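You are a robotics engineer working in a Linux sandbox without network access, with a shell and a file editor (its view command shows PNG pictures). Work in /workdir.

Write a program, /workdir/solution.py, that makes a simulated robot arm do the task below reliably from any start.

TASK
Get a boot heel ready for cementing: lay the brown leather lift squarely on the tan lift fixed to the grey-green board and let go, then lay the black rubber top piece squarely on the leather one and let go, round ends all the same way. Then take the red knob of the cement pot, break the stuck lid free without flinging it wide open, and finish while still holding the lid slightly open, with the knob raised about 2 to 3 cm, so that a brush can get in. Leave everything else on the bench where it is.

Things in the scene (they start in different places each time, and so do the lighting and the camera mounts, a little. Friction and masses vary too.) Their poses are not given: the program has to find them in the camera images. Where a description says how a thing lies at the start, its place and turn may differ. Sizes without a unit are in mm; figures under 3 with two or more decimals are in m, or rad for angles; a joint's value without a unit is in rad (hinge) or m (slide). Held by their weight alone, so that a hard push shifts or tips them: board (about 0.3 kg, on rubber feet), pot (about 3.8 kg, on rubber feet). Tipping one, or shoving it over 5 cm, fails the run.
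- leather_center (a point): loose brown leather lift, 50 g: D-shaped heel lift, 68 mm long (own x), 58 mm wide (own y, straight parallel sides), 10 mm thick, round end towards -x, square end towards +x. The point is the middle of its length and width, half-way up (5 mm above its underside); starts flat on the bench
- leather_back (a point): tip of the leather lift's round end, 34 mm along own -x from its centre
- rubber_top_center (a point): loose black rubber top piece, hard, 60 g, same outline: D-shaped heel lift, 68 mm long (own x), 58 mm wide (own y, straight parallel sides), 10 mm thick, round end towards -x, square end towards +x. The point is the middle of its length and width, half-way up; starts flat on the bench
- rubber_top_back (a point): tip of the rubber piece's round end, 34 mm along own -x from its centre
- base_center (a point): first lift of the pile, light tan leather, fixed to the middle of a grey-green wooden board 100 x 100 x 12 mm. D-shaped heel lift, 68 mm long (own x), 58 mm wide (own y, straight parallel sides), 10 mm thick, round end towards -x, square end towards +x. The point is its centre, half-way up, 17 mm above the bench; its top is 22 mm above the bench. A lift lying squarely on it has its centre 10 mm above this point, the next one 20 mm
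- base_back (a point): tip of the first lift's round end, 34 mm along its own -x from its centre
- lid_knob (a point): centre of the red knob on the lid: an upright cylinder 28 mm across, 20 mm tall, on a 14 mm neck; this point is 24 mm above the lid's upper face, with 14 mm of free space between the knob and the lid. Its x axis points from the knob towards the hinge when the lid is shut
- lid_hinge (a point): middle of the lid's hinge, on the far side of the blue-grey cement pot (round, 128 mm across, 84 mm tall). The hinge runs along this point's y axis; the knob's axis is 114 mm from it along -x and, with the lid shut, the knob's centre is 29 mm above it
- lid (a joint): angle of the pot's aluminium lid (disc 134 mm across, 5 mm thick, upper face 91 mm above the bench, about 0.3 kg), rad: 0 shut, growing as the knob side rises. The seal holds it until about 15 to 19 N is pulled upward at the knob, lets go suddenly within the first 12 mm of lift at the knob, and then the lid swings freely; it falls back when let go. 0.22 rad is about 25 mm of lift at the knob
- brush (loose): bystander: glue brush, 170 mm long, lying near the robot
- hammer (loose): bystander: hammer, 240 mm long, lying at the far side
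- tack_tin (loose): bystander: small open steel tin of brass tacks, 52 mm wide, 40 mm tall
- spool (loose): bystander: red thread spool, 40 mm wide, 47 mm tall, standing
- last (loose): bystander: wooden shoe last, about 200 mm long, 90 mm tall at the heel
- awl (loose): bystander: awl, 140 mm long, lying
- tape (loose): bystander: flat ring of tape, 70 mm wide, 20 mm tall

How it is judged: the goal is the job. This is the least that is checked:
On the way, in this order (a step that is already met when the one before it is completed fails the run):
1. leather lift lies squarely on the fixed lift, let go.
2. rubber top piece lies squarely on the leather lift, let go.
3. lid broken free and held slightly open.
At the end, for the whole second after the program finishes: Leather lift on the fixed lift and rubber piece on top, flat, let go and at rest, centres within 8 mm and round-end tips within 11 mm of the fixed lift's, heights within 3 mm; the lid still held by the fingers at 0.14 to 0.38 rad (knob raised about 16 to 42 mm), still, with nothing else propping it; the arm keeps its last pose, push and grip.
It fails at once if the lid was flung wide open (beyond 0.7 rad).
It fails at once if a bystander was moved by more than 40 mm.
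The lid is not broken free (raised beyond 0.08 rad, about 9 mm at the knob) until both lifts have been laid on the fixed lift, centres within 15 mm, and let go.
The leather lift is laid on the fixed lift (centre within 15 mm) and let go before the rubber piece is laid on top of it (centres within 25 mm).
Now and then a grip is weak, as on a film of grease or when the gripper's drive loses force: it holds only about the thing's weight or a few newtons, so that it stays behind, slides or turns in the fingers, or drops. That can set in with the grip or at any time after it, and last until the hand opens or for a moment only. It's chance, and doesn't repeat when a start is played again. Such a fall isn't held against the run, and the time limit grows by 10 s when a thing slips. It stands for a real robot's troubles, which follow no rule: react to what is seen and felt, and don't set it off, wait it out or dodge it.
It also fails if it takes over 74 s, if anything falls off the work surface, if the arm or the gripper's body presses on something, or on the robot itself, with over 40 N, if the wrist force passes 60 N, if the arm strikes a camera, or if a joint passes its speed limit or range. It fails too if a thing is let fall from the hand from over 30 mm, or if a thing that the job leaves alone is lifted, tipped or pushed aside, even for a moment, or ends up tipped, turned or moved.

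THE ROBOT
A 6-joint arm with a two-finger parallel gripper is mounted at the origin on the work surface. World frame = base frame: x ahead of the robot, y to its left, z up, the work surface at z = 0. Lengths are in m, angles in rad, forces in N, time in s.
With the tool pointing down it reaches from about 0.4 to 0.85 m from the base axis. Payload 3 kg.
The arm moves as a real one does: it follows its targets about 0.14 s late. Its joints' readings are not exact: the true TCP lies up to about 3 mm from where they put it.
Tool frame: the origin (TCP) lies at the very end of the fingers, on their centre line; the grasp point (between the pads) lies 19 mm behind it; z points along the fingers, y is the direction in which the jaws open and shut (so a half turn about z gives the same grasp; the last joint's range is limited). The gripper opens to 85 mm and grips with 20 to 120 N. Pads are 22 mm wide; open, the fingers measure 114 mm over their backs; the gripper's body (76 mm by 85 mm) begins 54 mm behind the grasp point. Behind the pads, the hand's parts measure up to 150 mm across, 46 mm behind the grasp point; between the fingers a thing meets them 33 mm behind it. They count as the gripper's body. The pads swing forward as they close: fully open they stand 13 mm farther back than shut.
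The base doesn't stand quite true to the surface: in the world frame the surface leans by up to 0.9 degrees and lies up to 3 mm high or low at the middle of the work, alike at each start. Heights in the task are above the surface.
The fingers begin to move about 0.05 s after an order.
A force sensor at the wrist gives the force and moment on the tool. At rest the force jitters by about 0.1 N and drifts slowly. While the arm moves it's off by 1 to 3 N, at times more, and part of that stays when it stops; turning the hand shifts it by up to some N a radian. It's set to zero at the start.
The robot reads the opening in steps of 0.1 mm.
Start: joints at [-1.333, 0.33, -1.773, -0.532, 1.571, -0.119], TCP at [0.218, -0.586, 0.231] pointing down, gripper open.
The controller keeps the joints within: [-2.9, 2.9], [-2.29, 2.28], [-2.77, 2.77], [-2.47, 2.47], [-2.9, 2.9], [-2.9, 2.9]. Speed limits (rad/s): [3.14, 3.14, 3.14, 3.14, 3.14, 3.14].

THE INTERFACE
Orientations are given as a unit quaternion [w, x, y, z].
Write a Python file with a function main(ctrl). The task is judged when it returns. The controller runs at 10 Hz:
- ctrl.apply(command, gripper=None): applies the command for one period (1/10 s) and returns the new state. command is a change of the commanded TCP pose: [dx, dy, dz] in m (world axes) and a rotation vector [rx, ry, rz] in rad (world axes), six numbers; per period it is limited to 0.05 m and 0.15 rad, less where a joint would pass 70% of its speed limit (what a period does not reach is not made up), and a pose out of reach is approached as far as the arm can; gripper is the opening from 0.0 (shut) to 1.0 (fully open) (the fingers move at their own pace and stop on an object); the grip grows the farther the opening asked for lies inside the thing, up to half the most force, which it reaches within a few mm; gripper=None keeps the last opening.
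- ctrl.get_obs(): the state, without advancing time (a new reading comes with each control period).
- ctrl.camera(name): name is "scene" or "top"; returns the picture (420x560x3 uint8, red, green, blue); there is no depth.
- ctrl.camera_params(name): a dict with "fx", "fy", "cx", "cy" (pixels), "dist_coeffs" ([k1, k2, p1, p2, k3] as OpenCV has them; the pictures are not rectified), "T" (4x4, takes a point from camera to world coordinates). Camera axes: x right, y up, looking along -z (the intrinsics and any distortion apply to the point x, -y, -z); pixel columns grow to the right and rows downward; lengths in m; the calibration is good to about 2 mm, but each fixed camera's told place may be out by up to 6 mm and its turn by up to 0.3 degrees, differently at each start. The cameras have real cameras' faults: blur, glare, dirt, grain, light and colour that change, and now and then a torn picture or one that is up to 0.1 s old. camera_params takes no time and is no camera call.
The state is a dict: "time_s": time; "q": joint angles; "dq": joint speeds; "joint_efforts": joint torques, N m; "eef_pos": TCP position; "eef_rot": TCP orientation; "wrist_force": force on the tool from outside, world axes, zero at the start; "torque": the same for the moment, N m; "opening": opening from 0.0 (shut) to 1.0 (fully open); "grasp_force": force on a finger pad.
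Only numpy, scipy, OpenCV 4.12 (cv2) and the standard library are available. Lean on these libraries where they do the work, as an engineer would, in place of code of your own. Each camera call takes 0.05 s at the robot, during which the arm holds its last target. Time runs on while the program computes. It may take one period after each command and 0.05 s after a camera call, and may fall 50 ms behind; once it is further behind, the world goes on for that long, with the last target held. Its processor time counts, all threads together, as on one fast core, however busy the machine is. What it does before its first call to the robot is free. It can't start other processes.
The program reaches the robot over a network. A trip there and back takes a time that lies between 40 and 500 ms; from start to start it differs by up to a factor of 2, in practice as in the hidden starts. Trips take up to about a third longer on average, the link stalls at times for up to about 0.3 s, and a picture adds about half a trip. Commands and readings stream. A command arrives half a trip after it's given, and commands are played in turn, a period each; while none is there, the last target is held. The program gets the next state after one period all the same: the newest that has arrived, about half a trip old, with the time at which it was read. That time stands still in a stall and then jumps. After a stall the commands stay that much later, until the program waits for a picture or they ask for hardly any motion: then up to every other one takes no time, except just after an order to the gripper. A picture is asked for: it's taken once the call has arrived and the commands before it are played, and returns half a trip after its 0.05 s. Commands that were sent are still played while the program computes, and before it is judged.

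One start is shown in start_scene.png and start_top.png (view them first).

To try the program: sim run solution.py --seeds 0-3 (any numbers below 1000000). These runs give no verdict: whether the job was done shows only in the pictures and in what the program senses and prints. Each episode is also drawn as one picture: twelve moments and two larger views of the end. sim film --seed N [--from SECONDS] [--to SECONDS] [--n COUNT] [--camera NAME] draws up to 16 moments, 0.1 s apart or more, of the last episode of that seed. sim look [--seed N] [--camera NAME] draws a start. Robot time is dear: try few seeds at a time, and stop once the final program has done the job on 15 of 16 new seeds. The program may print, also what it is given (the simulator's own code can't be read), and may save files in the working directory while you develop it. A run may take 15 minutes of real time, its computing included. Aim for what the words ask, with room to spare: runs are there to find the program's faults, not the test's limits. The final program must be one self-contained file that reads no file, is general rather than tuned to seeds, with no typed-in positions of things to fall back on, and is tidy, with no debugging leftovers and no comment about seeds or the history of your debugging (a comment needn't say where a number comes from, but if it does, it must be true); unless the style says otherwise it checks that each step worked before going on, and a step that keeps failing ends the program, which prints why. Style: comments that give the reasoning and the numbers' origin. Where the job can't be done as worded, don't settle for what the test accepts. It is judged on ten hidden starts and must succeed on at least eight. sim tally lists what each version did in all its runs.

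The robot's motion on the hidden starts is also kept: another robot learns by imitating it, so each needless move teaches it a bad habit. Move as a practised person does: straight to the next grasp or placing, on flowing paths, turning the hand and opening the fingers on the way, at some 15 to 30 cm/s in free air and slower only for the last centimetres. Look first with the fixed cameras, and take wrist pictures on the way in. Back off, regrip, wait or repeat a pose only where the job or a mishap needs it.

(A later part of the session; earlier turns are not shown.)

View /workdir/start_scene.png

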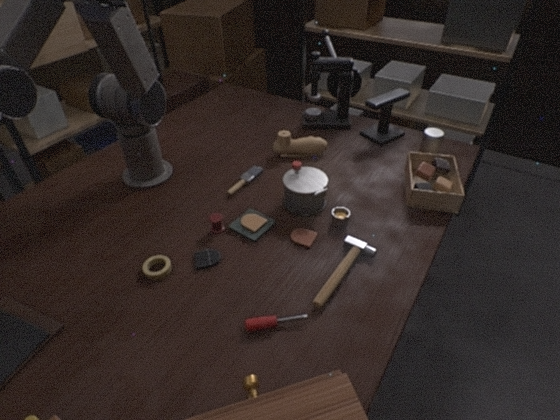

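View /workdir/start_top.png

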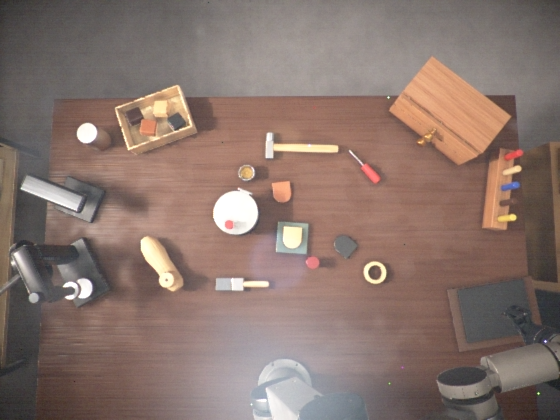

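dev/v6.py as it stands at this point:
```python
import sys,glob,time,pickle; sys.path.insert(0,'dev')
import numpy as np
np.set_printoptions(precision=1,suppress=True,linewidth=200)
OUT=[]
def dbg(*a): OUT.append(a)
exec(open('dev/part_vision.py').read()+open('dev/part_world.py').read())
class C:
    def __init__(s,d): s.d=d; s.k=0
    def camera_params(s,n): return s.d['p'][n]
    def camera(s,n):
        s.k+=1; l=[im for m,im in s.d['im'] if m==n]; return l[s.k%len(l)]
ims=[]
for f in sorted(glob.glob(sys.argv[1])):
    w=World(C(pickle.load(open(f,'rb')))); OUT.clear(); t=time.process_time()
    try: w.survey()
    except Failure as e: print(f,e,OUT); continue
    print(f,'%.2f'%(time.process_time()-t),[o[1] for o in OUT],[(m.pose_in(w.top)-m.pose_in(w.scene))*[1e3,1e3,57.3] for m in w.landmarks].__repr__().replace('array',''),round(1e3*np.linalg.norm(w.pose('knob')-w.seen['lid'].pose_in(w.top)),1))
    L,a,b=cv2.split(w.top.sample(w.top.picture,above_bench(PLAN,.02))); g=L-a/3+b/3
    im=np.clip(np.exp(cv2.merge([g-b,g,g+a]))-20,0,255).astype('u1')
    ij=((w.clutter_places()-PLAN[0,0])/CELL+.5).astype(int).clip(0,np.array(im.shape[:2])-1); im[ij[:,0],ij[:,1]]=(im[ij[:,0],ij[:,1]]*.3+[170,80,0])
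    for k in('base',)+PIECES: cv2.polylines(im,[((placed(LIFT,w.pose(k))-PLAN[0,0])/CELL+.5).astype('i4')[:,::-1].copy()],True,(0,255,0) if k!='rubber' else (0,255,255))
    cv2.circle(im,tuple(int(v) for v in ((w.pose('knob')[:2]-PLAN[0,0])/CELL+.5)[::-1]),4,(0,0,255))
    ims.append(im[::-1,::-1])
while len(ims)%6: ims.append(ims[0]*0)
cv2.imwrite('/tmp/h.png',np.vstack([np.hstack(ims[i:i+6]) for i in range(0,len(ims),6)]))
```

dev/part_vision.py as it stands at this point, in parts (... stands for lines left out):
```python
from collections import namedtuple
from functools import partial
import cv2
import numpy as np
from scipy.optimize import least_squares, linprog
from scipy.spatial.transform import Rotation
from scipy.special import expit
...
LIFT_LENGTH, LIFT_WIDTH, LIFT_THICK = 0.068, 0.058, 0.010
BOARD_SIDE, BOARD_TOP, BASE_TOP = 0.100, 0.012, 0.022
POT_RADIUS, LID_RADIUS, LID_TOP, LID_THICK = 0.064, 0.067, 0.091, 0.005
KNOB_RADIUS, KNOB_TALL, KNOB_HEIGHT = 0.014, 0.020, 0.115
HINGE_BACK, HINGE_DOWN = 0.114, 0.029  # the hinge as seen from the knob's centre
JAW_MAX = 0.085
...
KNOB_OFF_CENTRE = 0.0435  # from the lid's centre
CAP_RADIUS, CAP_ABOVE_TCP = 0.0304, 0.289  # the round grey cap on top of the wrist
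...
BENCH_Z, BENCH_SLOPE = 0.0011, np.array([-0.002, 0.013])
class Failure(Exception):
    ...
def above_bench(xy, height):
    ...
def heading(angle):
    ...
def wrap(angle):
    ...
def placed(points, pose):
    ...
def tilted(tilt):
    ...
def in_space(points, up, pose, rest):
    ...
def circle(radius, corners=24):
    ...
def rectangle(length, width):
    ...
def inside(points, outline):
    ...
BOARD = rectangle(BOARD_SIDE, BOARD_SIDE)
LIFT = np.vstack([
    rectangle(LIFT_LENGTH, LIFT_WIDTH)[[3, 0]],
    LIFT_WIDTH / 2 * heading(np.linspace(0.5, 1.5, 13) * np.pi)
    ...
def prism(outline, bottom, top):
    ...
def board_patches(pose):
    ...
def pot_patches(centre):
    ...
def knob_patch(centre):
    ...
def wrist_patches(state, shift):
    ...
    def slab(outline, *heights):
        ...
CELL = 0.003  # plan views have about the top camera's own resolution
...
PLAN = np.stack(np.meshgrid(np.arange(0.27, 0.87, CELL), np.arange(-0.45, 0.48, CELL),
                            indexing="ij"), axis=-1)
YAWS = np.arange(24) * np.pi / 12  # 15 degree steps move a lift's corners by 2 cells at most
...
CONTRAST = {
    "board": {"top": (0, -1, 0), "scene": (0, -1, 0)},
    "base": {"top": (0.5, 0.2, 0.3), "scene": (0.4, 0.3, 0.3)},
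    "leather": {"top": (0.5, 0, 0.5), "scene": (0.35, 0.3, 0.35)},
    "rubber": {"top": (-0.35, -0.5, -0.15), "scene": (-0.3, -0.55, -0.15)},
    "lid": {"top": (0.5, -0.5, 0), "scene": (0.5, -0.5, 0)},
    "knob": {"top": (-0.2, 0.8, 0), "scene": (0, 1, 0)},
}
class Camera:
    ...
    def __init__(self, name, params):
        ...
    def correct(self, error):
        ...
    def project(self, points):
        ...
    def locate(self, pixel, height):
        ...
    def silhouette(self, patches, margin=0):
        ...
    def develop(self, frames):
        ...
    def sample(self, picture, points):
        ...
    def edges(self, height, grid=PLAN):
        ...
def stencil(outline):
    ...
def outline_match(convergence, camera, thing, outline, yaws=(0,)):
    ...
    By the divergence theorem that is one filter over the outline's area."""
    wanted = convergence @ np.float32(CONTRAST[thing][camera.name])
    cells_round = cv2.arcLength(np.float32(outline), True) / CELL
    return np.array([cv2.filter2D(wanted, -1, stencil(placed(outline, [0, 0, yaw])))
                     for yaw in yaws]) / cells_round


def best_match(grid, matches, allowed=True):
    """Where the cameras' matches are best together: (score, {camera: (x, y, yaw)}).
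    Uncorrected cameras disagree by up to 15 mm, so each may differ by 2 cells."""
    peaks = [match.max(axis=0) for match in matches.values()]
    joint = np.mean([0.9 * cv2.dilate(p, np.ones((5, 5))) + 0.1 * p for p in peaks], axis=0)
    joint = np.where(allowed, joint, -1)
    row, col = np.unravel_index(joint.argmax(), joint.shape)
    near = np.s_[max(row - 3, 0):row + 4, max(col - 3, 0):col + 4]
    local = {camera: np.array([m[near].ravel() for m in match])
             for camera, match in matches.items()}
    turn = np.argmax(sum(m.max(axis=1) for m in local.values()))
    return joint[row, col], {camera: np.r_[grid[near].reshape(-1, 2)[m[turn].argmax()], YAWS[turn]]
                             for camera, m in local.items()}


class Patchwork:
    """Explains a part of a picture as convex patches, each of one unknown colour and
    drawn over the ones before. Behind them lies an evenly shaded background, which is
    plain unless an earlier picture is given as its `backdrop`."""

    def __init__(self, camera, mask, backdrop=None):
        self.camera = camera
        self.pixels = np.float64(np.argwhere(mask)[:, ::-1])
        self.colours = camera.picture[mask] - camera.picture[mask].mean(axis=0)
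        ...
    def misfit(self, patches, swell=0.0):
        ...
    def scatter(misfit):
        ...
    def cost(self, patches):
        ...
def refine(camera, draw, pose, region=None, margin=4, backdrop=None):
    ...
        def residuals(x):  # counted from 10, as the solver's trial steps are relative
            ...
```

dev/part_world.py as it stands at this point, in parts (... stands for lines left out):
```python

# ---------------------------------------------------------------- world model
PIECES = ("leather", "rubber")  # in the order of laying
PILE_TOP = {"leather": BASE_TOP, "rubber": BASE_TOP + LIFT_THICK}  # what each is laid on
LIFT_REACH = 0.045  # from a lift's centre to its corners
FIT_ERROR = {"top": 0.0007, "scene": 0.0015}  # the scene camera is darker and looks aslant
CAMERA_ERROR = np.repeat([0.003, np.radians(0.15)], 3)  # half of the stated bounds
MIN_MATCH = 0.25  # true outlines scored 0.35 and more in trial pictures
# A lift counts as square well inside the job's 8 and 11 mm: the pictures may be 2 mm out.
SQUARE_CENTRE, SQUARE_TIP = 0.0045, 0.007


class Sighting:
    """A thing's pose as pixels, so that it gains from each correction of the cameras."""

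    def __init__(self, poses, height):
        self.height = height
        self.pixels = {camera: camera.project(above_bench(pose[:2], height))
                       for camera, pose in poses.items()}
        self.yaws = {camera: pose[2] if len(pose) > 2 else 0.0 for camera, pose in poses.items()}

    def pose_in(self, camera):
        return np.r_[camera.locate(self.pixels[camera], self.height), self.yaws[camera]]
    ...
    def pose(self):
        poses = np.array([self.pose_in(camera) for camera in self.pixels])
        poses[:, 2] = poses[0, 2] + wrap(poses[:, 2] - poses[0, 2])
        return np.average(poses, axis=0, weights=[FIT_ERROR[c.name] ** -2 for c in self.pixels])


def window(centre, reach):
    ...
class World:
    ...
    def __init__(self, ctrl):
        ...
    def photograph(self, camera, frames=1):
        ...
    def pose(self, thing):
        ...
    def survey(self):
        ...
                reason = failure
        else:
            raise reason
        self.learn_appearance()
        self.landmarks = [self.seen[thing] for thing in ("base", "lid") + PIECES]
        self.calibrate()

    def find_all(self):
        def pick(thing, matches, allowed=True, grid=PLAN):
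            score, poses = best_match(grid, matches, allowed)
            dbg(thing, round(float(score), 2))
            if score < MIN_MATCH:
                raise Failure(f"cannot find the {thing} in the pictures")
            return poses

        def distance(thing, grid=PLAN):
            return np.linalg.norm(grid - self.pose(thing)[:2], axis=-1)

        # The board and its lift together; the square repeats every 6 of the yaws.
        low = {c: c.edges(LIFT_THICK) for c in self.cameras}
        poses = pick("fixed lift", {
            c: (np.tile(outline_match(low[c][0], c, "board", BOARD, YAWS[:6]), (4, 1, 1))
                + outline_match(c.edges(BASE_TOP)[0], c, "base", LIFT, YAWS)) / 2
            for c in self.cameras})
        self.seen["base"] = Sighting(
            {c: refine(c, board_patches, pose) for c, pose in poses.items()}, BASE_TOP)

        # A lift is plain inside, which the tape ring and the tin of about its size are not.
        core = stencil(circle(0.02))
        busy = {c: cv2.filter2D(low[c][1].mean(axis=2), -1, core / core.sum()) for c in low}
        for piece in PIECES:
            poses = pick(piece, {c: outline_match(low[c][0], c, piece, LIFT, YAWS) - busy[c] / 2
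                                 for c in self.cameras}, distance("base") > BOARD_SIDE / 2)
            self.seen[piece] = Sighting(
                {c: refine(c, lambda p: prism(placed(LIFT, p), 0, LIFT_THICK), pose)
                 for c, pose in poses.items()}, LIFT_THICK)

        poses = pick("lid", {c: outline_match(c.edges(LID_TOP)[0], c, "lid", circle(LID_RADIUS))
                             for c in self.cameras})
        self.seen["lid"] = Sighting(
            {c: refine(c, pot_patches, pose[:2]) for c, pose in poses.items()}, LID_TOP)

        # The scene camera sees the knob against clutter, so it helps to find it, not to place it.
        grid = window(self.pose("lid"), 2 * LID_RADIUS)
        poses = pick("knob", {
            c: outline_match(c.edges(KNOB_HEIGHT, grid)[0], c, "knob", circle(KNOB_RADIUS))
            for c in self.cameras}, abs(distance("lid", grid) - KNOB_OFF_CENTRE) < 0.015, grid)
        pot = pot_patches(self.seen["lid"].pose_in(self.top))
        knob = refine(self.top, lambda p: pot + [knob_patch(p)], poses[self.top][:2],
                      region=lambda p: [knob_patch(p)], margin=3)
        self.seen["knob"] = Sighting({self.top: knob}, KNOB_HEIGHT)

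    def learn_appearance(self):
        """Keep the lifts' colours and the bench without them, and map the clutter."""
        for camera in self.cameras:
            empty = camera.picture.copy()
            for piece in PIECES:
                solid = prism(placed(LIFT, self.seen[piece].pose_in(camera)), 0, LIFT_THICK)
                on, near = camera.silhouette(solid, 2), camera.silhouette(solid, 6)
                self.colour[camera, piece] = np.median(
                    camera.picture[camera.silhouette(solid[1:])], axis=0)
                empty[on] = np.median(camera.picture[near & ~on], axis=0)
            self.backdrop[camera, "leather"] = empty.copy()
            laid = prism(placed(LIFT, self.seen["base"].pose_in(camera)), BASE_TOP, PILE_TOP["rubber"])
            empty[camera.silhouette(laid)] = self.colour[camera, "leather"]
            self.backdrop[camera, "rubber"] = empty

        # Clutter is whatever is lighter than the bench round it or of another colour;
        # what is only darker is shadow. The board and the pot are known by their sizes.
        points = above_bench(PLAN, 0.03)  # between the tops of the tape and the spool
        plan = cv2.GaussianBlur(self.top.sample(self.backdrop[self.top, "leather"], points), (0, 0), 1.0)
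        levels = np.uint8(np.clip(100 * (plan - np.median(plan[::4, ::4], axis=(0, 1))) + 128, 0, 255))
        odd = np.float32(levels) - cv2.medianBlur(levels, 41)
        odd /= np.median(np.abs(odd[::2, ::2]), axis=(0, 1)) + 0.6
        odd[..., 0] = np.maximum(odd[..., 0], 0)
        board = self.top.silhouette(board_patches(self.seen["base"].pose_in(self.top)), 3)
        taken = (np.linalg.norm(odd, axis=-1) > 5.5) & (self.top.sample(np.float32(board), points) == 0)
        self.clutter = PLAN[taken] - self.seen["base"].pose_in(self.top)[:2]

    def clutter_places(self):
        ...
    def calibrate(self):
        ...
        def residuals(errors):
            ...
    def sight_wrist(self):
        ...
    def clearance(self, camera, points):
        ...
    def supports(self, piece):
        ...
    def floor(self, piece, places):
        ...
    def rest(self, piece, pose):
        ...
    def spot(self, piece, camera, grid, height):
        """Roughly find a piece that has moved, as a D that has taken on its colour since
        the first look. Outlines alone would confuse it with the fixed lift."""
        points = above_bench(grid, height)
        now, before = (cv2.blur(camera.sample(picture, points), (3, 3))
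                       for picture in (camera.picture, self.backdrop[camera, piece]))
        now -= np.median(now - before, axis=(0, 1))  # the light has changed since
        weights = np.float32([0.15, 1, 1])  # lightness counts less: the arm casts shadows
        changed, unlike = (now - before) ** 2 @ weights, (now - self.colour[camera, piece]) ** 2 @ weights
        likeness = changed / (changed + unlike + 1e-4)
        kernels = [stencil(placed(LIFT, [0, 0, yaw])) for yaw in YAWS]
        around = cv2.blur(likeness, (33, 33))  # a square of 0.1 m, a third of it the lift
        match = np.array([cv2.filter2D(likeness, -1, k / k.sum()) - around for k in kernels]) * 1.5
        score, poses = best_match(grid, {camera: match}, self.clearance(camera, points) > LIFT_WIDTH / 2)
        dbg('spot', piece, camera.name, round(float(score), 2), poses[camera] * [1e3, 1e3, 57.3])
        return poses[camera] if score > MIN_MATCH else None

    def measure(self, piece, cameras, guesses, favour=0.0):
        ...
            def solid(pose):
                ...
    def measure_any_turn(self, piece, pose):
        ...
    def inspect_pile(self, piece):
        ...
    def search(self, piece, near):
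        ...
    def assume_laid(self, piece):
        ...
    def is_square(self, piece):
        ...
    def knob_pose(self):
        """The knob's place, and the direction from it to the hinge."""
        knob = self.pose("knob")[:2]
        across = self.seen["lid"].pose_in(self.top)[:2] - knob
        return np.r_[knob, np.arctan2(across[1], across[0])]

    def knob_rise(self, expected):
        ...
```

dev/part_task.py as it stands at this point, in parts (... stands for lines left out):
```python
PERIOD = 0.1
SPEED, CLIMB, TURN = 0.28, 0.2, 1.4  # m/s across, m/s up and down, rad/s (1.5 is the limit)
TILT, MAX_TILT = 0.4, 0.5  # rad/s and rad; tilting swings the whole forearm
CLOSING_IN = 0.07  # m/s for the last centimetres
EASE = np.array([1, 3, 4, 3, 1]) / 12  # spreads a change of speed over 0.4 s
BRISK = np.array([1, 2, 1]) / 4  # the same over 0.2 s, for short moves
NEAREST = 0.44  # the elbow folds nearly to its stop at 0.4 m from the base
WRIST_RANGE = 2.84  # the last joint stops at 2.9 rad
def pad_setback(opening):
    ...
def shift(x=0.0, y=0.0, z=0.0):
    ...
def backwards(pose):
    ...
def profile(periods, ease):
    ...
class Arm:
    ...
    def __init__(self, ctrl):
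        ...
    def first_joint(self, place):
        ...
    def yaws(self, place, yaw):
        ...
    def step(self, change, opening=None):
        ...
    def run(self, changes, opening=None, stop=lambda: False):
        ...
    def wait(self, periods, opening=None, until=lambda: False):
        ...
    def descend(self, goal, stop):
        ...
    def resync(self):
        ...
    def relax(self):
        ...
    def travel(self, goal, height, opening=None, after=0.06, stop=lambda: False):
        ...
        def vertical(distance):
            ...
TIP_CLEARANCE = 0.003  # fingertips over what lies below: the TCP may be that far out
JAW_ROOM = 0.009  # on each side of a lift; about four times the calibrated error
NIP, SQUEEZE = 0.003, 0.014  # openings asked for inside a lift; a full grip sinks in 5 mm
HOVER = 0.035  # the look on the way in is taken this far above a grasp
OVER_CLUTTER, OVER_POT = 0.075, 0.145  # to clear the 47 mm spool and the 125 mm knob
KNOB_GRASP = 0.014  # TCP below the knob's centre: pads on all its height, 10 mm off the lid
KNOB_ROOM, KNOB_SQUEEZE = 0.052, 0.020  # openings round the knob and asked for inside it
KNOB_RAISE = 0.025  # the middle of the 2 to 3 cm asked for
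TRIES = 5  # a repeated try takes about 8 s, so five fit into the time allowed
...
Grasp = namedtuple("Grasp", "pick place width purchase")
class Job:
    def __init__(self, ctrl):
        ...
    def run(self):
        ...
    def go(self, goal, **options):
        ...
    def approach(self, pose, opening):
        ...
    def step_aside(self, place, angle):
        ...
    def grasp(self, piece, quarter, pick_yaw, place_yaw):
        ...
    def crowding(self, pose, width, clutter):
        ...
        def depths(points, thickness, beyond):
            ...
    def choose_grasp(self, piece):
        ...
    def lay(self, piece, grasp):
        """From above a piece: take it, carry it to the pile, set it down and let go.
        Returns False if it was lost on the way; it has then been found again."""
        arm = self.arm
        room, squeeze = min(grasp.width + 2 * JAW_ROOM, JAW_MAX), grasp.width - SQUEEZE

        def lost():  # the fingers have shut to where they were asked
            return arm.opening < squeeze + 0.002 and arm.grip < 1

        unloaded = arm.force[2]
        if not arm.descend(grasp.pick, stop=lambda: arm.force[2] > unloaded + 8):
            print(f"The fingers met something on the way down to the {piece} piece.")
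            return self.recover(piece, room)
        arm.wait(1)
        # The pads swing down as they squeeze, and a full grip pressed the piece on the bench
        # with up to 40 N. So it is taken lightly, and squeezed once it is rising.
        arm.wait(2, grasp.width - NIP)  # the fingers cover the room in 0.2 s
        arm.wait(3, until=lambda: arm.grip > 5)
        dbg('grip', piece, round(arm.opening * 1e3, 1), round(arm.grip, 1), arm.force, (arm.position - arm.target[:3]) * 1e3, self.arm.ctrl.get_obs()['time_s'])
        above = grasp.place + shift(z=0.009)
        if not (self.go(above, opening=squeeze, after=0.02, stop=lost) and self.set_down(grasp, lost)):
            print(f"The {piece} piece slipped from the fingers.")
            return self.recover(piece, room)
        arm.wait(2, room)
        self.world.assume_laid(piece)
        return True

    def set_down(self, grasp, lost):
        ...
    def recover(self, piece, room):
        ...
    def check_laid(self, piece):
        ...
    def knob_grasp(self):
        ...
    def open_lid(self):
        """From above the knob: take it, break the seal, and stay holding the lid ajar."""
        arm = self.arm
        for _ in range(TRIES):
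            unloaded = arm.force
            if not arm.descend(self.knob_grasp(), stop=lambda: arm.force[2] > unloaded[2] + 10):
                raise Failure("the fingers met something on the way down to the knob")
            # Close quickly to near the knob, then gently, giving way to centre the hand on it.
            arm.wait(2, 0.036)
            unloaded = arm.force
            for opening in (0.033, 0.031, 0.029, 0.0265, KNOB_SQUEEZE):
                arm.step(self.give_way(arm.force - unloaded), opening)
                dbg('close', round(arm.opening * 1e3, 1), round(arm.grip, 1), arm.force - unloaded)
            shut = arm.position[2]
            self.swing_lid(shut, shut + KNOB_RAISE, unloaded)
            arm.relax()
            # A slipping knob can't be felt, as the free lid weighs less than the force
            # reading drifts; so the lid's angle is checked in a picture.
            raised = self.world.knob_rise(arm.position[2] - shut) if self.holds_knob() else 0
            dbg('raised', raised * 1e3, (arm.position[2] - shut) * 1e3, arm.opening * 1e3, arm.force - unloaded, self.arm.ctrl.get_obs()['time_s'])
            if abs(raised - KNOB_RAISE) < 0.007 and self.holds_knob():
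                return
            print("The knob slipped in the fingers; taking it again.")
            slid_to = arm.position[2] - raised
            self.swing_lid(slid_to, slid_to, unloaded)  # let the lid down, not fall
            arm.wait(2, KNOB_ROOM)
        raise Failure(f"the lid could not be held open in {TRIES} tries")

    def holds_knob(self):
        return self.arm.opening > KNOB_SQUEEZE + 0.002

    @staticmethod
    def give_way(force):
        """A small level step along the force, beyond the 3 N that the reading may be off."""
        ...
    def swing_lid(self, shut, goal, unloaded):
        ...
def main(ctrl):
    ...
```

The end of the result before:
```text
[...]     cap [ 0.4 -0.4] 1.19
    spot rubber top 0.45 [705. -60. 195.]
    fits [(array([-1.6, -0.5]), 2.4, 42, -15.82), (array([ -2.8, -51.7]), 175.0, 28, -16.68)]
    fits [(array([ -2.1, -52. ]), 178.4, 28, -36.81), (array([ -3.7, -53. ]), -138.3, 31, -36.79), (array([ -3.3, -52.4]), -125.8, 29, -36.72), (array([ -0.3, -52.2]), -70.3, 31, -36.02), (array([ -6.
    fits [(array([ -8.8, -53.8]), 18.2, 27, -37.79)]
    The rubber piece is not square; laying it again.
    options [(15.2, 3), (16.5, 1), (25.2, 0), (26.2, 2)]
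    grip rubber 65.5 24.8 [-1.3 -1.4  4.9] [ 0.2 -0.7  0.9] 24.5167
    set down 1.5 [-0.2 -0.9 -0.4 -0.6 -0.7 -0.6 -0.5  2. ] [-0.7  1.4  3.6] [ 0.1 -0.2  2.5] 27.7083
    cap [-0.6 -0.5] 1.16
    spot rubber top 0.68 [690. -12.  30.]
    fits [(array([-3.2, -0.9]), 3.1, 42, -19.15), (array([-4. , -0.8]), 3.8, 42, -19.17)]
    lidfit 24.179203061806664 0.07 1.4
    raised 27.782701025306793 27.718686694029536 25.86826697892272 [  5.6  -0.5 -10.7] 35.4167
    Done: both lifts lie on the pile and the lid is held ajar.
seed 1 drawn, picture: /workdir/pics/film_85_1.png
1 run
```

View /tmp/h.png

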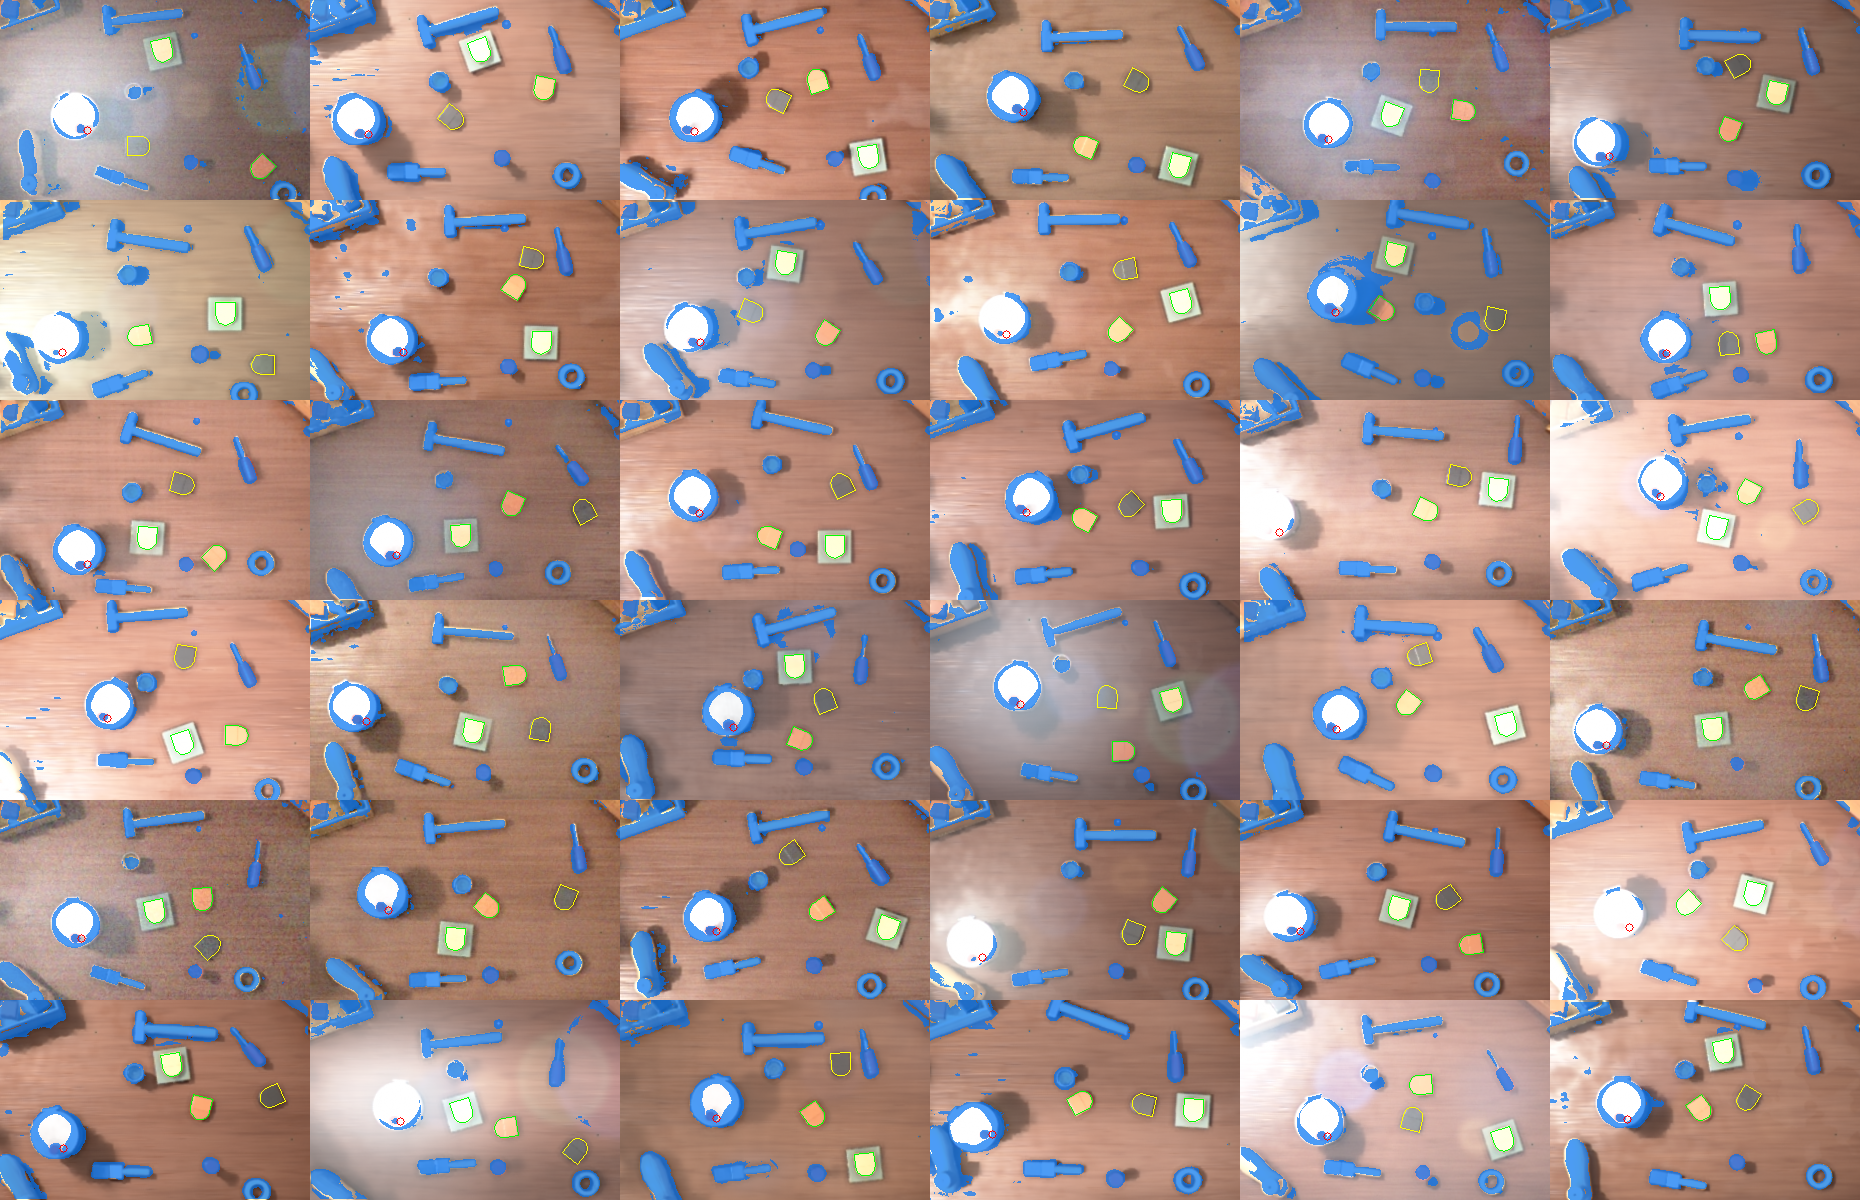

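```bash
cd /workdir; cat > dev/t11.py <<'E'
import sys; sys.argv=[0,'none']
exec(open('dev/v6.py').read().split('ims=[]')[0])
def rgb(p):
    L,a,b=cv2.split(p); g=L-a/3+b/3; return np.exp(cv2.merge([g-b,g,g+a]))
cols=[]
for f in 'q32835 q34473 q21104 q23644 q54482 p011 p021'.split():
    w=World(C(pickle.load(open(f'data/{f}.pkl','rb')))); w.survey(); col=[]
    for cam in w.cameras:
        P=w.seen['lid'].pose_in(cam); u,v=cam.project(above_bench(P[:2],.09)).round().astype(int); r=33;z=4
        im=rgb(cam.picture[v-r:v+r,u-r:u+r]); im=cv2.resize(((im-im.min())/(im.max()-im.min())*255).clip(0,255).astype('u1'),None,fx=z,fy=z,interpolation=cv2.INTER_CUBIC); col.append(im.copy())
        K=w.seen['knob'].pose_in(cam) if cam in w.seen['knob'].pixels else w.pose('knob')
        for p in pot_patches(P)+[knob_patch(K)]: cv2.polylines(im,[cv2.convexHull(((cam.project(p)-[u-r,v-r]+.5)*z).astype('i4'))],True,(0,200,0))
        col.append(im)
    cols.append(np.vstack(col))
cv2.imwrite('/tmp/h.png',np.hstack(cols))
E
OMP_NUM_THREADS=1 python3 dev/t11.py
```

View /tmp/h.png

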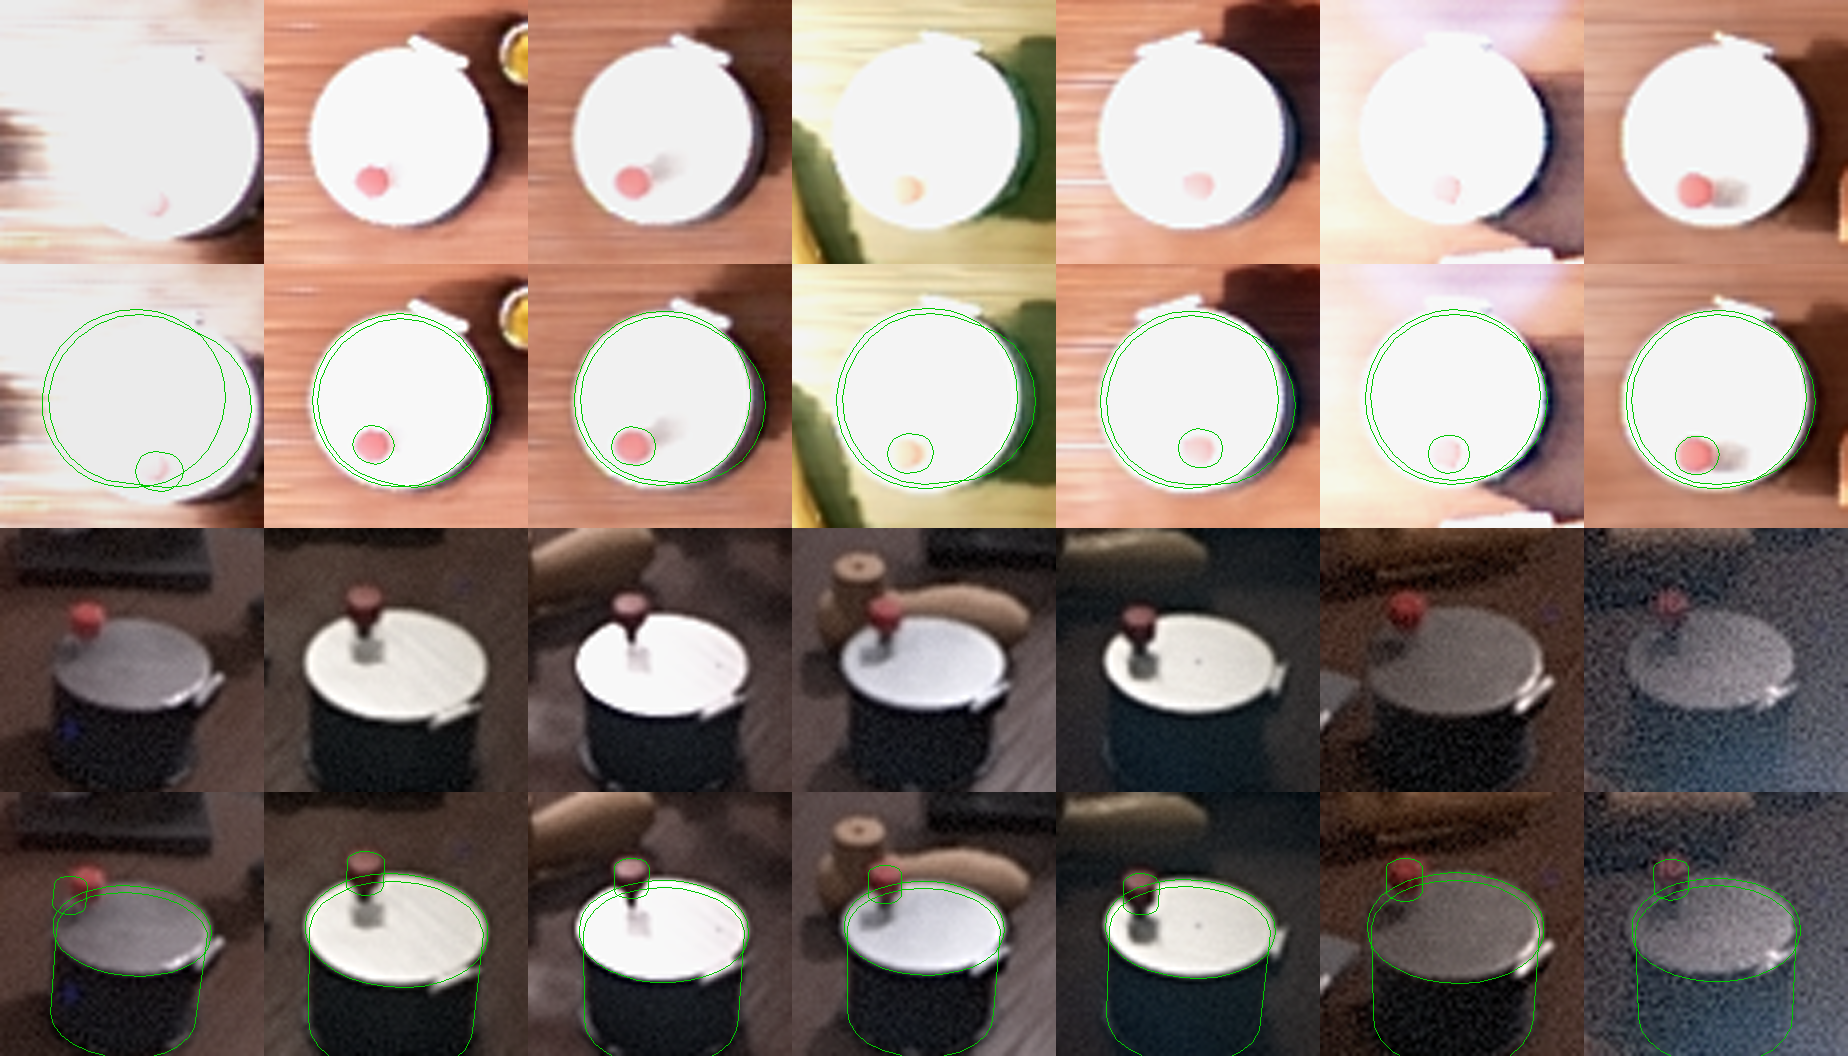

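```bash
cd /workdir; cat > dev/t12.py <<'E'
import sys; sys.argv=[0,'none']
exec(open('dev/v6.py').read().split('ims=[]')[0])
R=[]
for f in sorted(glob.glob('data/*.pkl')):
    w=World(C(pickle.load(open(f,'rb')))); w.survey()
    w.landmarks=[w.seen[k] for k in('base',)+PIECES]; w.calibrate()
    lid0=w.seen['lid'].pose_in(w.scene); grid=window(lid0,.13)
    m={c:outline_match(c.edges(LID_TOP)[0],c,'lid',circle(LID_RADIUS)) for c in w.cameras}; _,P=best_match(PLAN,m)
    sl=[m[c][0][tuple(np.int32((P[c][:2]-PLAN[0,0])/CELL+.5))] for c in w.cameras]
    lt=refine(w.top,lambda p:pot_patches(p)[1:],P[w.top][:2]); ls=refine(w.scene,pot_patches,P[w.scene][:2]); old=w.seen['lid'].pose_in(w.top)[:2]
    m={c:outline_match(c.edges(.12,grid)[0],c,'knob',circle(KNOB_RADIUS)) for c in w.cameras}; _,K=best_match(grid,m,abs(np.linalg.norm(grid-ls,axis=-1)-.0435)<.015)
    sk=[m[c][0][tuple(np.int32((K[c][:2]-grid[0,0])/CELL+.5))] for c in w.cameras]
    full=lambda p:[prism(circle(.007,8)+p,LID_TOP,.105)[0]]+prism(circle(KNOB_RADIUS,16)+p,.105,.125)
    kt=refine(w.top,lambda p:pot_patches(lt)[1:]+[knob_patch(p)],K[w.top][:2],lambda p:[knob_patch(p)],3)
    ks=refine(w.scene,lambda p:pot_patches(ls)+full(p),K[w.scene][:2],full,3)
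    r=np.r_[(old-ls),(lt-ls),(kt-ks),np.linalg.norm(kt-lt),np.linalg.norm(ks-ls),np.linalg.norm(kt-ls)]*1e3; R.append(r)
    print(f[5:11],np.array(sl+sk)*100,r)
R=np.array(R); print(np.median(R,0),1.48*np.median(abs(R-np.median(R,0)),0),R.std(0),sep='\n')
E
OMP_NUM_THREADS=1 python3 dev/t12.py
```

```text
p000.p [80.8 54.3 92.7 89.3] [ 3.  -5.7  2.5 -5.5  5.9 -7.  42.9 46.1 41.4]
p001.p [75.9 39.9 95.5 84.7] [-0.8 -3.1 -0.3 -3.1  0.8 -7.7 44.1 46.6 43.7]
p002.p [90.5 77.2 87.8 86.2] [ 2.1 -0.3  2.5 -0.5  5.4 -7.7 45.1 46.1 43. ]
p003.p [84.6 66.5 94.5 86.3] [ 1.6 -2.8  2.1 -1.9  3.3 -3.3 44.2 45.  42.9]
p004.p [94.2 70.5 94.5 84. ] [ 2.8 -4.1  2.7 -4.2  6.2 -7.6 44.8 46.1 45.1]
p005.p [73.9 56.3 91.  85.1] [ 2.4  0.   2.4 -0.4  1.4 -3.4 45.9 44.2 43.7]
p006.p [85.7 67.8 93.9 86.4] [ 0.8  0.6 -0.1  0.3 -5.  12.9 41.4 42.8 41.4]
p007.p [90.5 82.4 95.5 92.2] [ 0.2 -1.   0.4 -0.8  1.4 -0.3 42.9 43.8 42.4]
p008.p [93.  53.2 94.1 88.7] [-1.2 -5.9 -1.5 -5.3  0.4 -6.6 43.6 45.2 46.8]
p009.p [55.  64.  60.2 84.7] [ 2.6 -3.3  3.5 -2.2  5.7 -7.4 44.1 46.9 40.5]
p010.p [88.  60.4 95.4 88.4] [ 2.1 -4.7  1.5 -4.3  4.8 -7.6 42.7 45.9 41.8]
p011.p [48.7 57.2 54.2 89.2] [-1.   0.4 -0.8  1.6  1.8 -6.9 44.6 47.4 45.3]
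p012.p [87.1 57.  95.6 86.2] [ 1.3 -0.6  1.7 -1.   1.  -2.7 44.5 43.9 42.8]
p013.p [75.9 68.4 93.4 80.5] [-1.1  0.3 -0.6  0.4  1.7 -5.8 44.6 47.4 45.2]
p014.p [81.5 56.4 88.1 85.6] [  1.2  -2.5   0.9  -2.3   2.6 -10.1  44.7  45.2  44.4]
p015.p [86.4 46.9 93.1 83. ] [ 0.1 -2.4  0.  -2.5  1.1 -7.  45.4 45.1 46.3]
p016.p [82.2 49.3 93.3 81.5] [  0.2  -2.8   1.2  -2.6   3.  -10.   45.8  45.4  45.7]
p017.p [92.1 74.7 94.6 86.6] [ 2.6 -2.8  2.  -2.9 -6.2 15.4 42.8 48.9 42.6]
p018.p [51.2 48.1 84.5 89.5] [ 0.7 -1.   1.4 -1.  -1.2 -5.9 46.1 44.3 44.6]
p019.p [89.6 81.1 93.4 86.3] [ 0.9 -3.8  0.7 -4.3  0.3 -4.4 43.7 43.4 44. ]
p020.p [65.2 74.1 85.5 81.3] [-1.   0.1 -1.2 -0.4 -0.4 -1.2 45.4 45.4 46.6]
p021.p [91.4 28.  92.5 88.3] [-6.  -1.2 -6.2 -0.9  1.3 -6.3 42.6 51.2 48.5]
p022.p [91.5 79.9 96.9 81.8] [ 3.1 -0.6  2.6 -0.2  2.9 -2.3 41.3 41.6 38.6]
p023.p [79.5 65.  70.  86.9] [ 1.6 -0.9  1.5 -1.1  3.2 -3.1 43.4 44.5 42.4]
q19155 [42.5 56.5 91.1 87.1] [ 1.1  1.9  0.9  2.3  2.6  1.1 44.5 45.3 42.5]
q19332 [86.6 50.6 94.5 80.6] [  0.3  -3.1   1.   -3.    3.4 -11.4  45.4  45.1  45.9]
q21104 [89.3 81.6 92.2 81.3] [ 0.4  2.2 -0.6  2.5 -5.5 14.5 40.1 32.6 41.7]
q21602 [91.1 60.8 96.6 88.6] [ 2.7 -4.9  2.6 -4.4  3.6 -5.9 44.5 44.7 44.7]
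q21981 [46.  60.  94.5 89.6] [-0.1 -3.  -0.3 -2.5  0.7 -1.3 43.3 44.1 43.2]
q22108 [85.2 54.4 94.  84.8] [ 1.3 -1.9  1.1 -1.9  5.4 -8.1 44.6 46.6 44.4]
q23644 [32.1 79.6 53.5 92.8] [  2.7  -4.5   2.3  -3.9   6.5 -11.4  40.7  46.   38.3]
q25067 [89.2 53.  94.9 84. ] [ 1.5 -2.3  2.1 -2.3 -5.7 13.1 45.  50.7 44.8]
q27512 [70.9 70.1 91.5 82.2] [ 1.2 -2.1  0.6 -2.3 -6.7 12.5 43.8 46.2 44.2]
q27906 [77.9 54.3 75.  90.3] [ 1.3 -4.3  1.2 -4.2  1.5 -5.2 42.4 43.  40.7]
q28938 [74.6 77.1 95.1 87.9] [ 0.2  0.3  0.4  0.7  2.9 -4.4 43.3 46.5 43. ]
q29015 [93.3 78.5 97.  87.6] [-0.9 -1.4 -1.  -0.7  2.6 -0.9 43.  46.6 43.9]
q29634 [91.  50.4 95.5 84.9] [ 1.8 -3.9  1.8 -3.6  2.  -2.7 44.2 44.7 43.8]
q29776 [71.7 80.3 97.4 91.6] [ 0.7 -2.5  0.5 -2.1 -5.3 12.4 42.9 44.5 43.1]
q31620 [92.8 73.1 93.3 85.5] [-2.1  0.9 -2.   1.4  2.8 -7.8 42.7 46.9 44.4]
q32666 [92.6 65.7 96.7 87.8] [ 0.2 -2.2  0.3 -1.1  3.3 -4.  40.9 44.9 40.1]
q32835 [42.  77.1 30.2 85.8] [ 6.4 24.9  0.9  8.2 -2.5 -8.3 51.9 46.8 49.5]
q32855 [80.3 83.6 91.4 91.4] [ 0.1  0.3  0.8  0.9  3.4 -3.  41.6 45.3 41.1]
q34473 [87.4 75.2 92.5 87.9] [ 0.4 -3.  -0.  -2.5 -6.6 14.1 39.2 29.4 38.3]
q34538 [81.8 40.4 94.9 84.8] [-3.2 -3.4 -2.9 -4.2 -3.  -5.4 45.8 45.1 50.4]
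q35783 [91.5 50.4 97.4 89.5] [ 2.4 -4.9  2.7 -3.9  4.4 -1.4 42.7 45.  41.2]
q37699 [55.7 44.6 94.6 87.8] [ 1.9  0.7  2.   1.   2.2 -3.4 45.  45.7 43.1]
q38301 [93.1 84.2 97.4 88.1] [ 0.2 -2.2  0.5 -2.2 -0.7  2.9 43.4 40.4 42.1]
q40032 [72.7 76.9 85.1 86.3] [ -0.9  -0.7  -0.7  -0.5   3.4 -10.5  44.3  47.6  45.1]
q40177 [65.  66.9 90.5 83.2] [-1.4 -0.6 -1.4 -0.2  1.9 -2.6 43.5 46.5 44.9]
q43566 [87.3 76.3 95.5 91.9] [ 2.  -3.5  1.9 -3.  -1.5 14.9 42.4 44.7 40.9]
q44782 [89.9 48.9 93.7 78.2] [ 1.4 -3.2  0.8 -3.3 -8.9 15.5 42.1 44.  42.5]
q45525 [66.8 76.7 72.6 86.8] [-1.8  2.7 -2.   2.7 -0.3 -4.  44.7 45.1 46. ]
q51261 [86.  66.4 91.9 85.4] [-1.4  0.9 -2.  -0.5  1.4 -5.6 44.1 45.6 46.1]
q54482 [63.2 39.6 56.9 84. ] [  2.3  -2.3   2.1  -2.4   8.5 -11.5  40.8  44.7  39.9]
q54521 [91.6 45.4 94.6 85.5] [-2.1 -1.3 -1.2 -0.9  1.1 -3.3 44.6 46.5 45.9]
q54884 [46.  69.4 90.2 86.2] [ 0.4 -1.9 -0.1 -1.4 -8.4 15.8 42.9 37.4 42.9]
q56340 [96.1 74.1 97.4 89.9] [ 0.8 -2.4  0.6 -1.8  3.5 -2.1 42.6 45.5 41.7]
q56396 [89.8 34.1 88.7 76.7] [ 0.   0.  -0.5 -0.3 -1.5  1.7 44.9 46.2 45.4]
q56461 [77.7 72.7 94.9 83.9] [ 1.3 -1.7  1.5 -1.   1.4 -2.3 43.9 43.5 42.7]
q59735 [86.7 57.4 90.8 89.4] [ 0.6 -0.   0.4  0.3  1.6 -3.5 44.4 45.5 44. ]
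[ 0.8 -2.   0.7 -1.6  1.6 -3.4 43.9 45.3 43.4]
[1.4 2.1 1.7 1.9 2.7 4.9 1.5 1.4 2.5]
[1.8 3.9 1.7 2.3 3.8 7.8 1.8 3.3 2.4]
```

```bash
cd /workdir; python3 - <<'E'
p='/workdir/dev/part_vision.py'; s=open(p).read()
s=s.replace('''"""Where the cameras' matches are best together: (score, {camera: (x, y, yaw)}).
    Uncorrected''','''"""Where the cameras' matches are best together: ({camera: (x, y, yaw)}, {camera: match}).
    Uncorrected''')
a=s.index("    return joint[row, col], {"); b=s.index("\n\nclass Patchwork")
s=s[:a]+'''    places = grid[near].reshape(-1, 2)
    return ({camera: np.r_[places[m[turn].argmax()], YAWS[turn]] for camera, m in local.items()},
            {camera: m[turn].max() for camera, m in local.items()})
'''+s[b:]
s=s.replace('''def best_match(grid, matches, allowed=True):''','''def best_match(grid, matches, allowed):''')
s=s.replace('''    joint = np.where(allowed, joint, -1)
    row, col = np.unravel_index(joint.argmax(), joint.shape)''','''    row, col = np.unravel_index(np.where(allowed, joint, -1).argmax(), joint.shape)''')
open(p,'w').write(s)

p='/workdir/dev/part_world.py'; s=open(p).read()
s=s.replace('''    def __init__(self, poses, height):
        self.height = height
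''','''    def __init__(self, poses, height, weights=None):
        self.height = height
        self.weights = [(weights or {}).get(camera, 1) / FIT_ERROR[camera.name] ** 2 for camera in poses]
''').replace("weights=[FIT_ERROR[c.name] ** -2 for c in self.pixels])","weights=self.weights)")
a=s.index("    def find_all("); b=s.index("    def learn_appearance")
s=s[:a]+'''    def find_all(self):
        def find(thing, height, matches, fit, allowed=True, grid=PLAN, scene_weight=1.0):
            poses, scores = best_match(grid, matches, allowed)
            dbg(thing, np.array(list(scores.values())) * 100)
            if np.mean(list(scores.values())) < MIN_MATCH:
                raise Failure(f"cannot find the {thing} in the pictures")
            # Glare or gloom can hide half an outline from one camera; the other then leads.
            weights = {c: max(score, 0.05) ** 4 for c, score in scores.items()}
            weights[self.scene] *= scene_weight
            self.seen[thing] = Sighting({c: fit(c, pose) for c, pose in poses.items()}, height, weights)

        def distance(thing, grid=PLAN):
            return np.linalg.norm(grid - self.pose(thing)[:2], axis=-1)

        # The board and its lift together; the square repeats every 6 of the yaws.
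        low = {c: c.edges(LIFT_THICK) for c in self.cameras}
        find("base", BASE_TOP,
             {c: (np.tile(outline_match(low[c][0], c, "board", BOARD, YAWS[:6]), (4, 1, 1))
                  + outline_match(c.edges(BASE_TOP)[0], c, "base", LIFT, YAWS)) / 2 for c in low},
             lambda c, pose: refine(c, board_patches, pose))

        # A lift is plain inside, which the tape ring and the tin of about its size are not.
        core = stencil(circle(0.02))
        busy = {c: cv2.filter2D(low[c][1].mean(axis=2), -1, core / core.sum()) for c in low}
        for piece in PIECES:
            find(piece, LIFT_THICK,
                 {c: outline_match(low[c][0], c, piece, LIFT, YAWS) - busy[c] / 2 for c in low},
                 lambda c, pose: refine(c, lambda p: prism(placed(LIFT, p), 0, LIFT_THICK), pose),
                 distance("base") > BOARD_SIDE / 2)

        def pot(camera, centre):  # from above, its side is no more than a shadow by the lid
            return pot_patches(centre)[-1:] if camera is self.top else pot_patches(centre)

        find("lid", LID_TOP,
             {c: outline_match(c.edges(LID_TOP)[0], c, "lid", circle(LID_RADIUS)) for c in low},
             lambda c, pose: refine(c, partial(pot, c), pose[:2]))

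        # From the side the knob's lower edge is dark and lost, so it looks 4 mm higher than
        # it is, and its place was found about 3 times less sure than that of other things.
        def fit_knob(camera, pose):
            def knob(centre):
                return [knob_patch(centre) + [0, 0, 0.004 if camera is self.scene else 0]]

            below = pot(camera, self.seen["lid"].pose_in(camera))
            return refine(camera, lambda p: below + knob(p), pose[:2], region=knob, margin=3)

        grid = window(self.pose("lid"), 2 * LID_RADIUS)
        find("knob", KNOB_HEIGHT,
             {c: outline_match(c.edges(KNOB_HEIGHT + 0.004, grid)[0], c, "knob", circle(KNOB_RADIUS))
              for c in low},
             fit_knob, abs(distance("lid", grid) - KNOB_OFF_CENTRE) < 0.015, grid, scene_weight=1 / 9)

'''+s[b:]
s=s.replace('''        score, poses = best_match(grid, {camera: match}, self.clearance(camera, points) > LIFT_WIDTH / 2)
''','''        poses, scores = best_match(grid, {camera: match}, self.clearance(camera, points) > LIFT_WIDTH / 2)
''').replace("round(float(score), 2), poses[camera]","round(float(scores[camera]), 2), poses[camera]").replace("if score > MIN_MATCH else","if scores[camera] > MIN_MATCH else")
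s=s.replace('across = self.seen["lid"].pose_in(self.top)[:2] - knob','across = self.pose("lid")[:2] - knob')
s=s.replace("true outlines scored 0.35 and more","true outlines scored 0.3 and more")
open(p,'w').write(s)

p='/workdir/dev/part_task.py'; s=open(p).read()
a=s.index("            # Close quickly to near the knob"); b=s.index("            shut = arm.position[2]")
s=s[:a]+'''            unloaded = self.close_on_knob()
'''+s[b:]
s=s.replace('''            unloaded = arm.force
            if not arm.descend(self.knob_grasp(), stop=lambda: arm.force[2] > unloaded[2] + 10):''','''            limit = arm.force[2] + 10
            if not arm.descend(self.knob_grasp(), stop=lambda: arm.force[2] > limit):''')
s=s.replace('''    def holds_knob(self):''','''    def close_on_knob(self):
        """Close at 3 cm/s. The pot will not give way, so if one pad touches early, the hand
        moves over by half the gap that is left. Returns the force reading with no load."""
        arm = self.arm
        jaws = heading(arm.target[3] + np.pi / 2)
        unloaded, centred = arm.force, False
        for opening in np.arange(KNOB_ROOM, 2 * KNOB_RADIUS - 0.001, -0.003)[1:]:
            arm.wait(1, opening)
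            dbg('close', round(arm.opening * 1e3, 1), round(arm.grip, 1), arm.force - unloaded)
            off = arm.opening / 2 - KNOB_RADIUS
            if arm.grip < 0.5:
                unloaded = arm.force
            elif not centred and off > 0.002:
                side = np.sign((arm.force - unloaded)[:2] @ jaws)
                centred = arm.run(np.outer(BRISK, shift(*side * off * jaws)))
        arm.wait(1, KNOB_SQUEEZE)
        return unloaded

    def holds_knob(self):''')
open(p,'w').write(s)
E
cat > dev/t13.py <<'E'
import sys; sys.argv=[0,'none']
exec(open('dev/v6.py').read().split('ims=[]')[0])
R=[]
for f in sorted(glob.glob('data/*.pkl')):
    OUT.clear(); w=World(C(pickle.load(open(f,'rb')))); w.survey(); k=w.seen['knob']; sc=[o[1] for o in OUT]
    r=np.r_[(k.pose_in(w.top)-k.pose_in(w.scene))[:2],(k.pose-k.pose_in(w.top))[:2],np.linalg.norm(k.pose-w.pose('lid'))]*1e3; R.append(r)
    flips=[]
    for p in PIECES:   # is the chosen turn also the best by the independent patch fit?
        old=w.pose(p); cs=np.zeros(4)
        for c in w.cameras:
            sol=lambda q:prism(placed(LIFT,q),0,.01); P=[refine(c,sol,w.seen[p].pose_in(c)+[0,0,j*np.pi/2]) for j in range(4)]
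            W=Patchwork(c,c.silhouette([sol(q)[1] for q in P],2)); cs+=[W.cost(sol(q)) for q in P]
        flips.append(cs[1:].min()-cs[0])
    if abs(r[4]-43.5)>3 or np.abs(r[2:4]).max()>1 or min(flips)<.6 or min(np.mean(s) for s in sc)<35: print(f[5:11],*sc,r,np.array(flips))
R=np.array(R); print(np.median(R,0),1.48*np.median(abs(R-np.median(R,0)),0),R.std(0),sep='\n')
E
OMP_NUM_THREADS=1 python3 dev/t13.py
```

```text
p000.p [71.9 81.3] [77.5 68.6] [37.1 31. ] [82.1 53.6] [92.7 89.4] [ 1.3  0.4 -0.  -0.  42.9] [4.6 2.2]
q21104 [62.2 84.1] [53.5 12.7] [50.3 24.5] [89.2 81.6] [93.4 81.9] [ 1.9  0.8 -0.  -0.  40.1] [4.3 3.9]
q23644 [67.6 91.4] [68.4 49.5] [51.  43.4] [31.1 79.1] [50.  90.3] [ 1.8 -2.9 -0.4  0.6 40.2] [3.9 2.7]
q32835 [60.5 88.1] [74.2 57.3] [58.1 56.6] [42.3 76.3] [28.7 86. ] [-5.  -6.9  3.3  4.6 46.6] [4.6 3.9]
q34473 [57.3 72.8] [75.5 45.9] [71.7 28.6] [87.9 75.5] [92.5 88. ] [ 1.8 -0.6 -0.   0.  39.2] [5.4 3.4]
q44782 [75.9 83.8] [59.8 64.5] [38.  23.4] [90.1 49.3] [93.8 79.5] [ 2.1 -1.4 -0.   0.  42.2] [3.8 2. ]
[ 0.7 -0.6 -0.   0.  43.8]
[1.8 2.9 0.  0.1 1.5]
[2.1 2.7 0.4 0.6 1.6]
```

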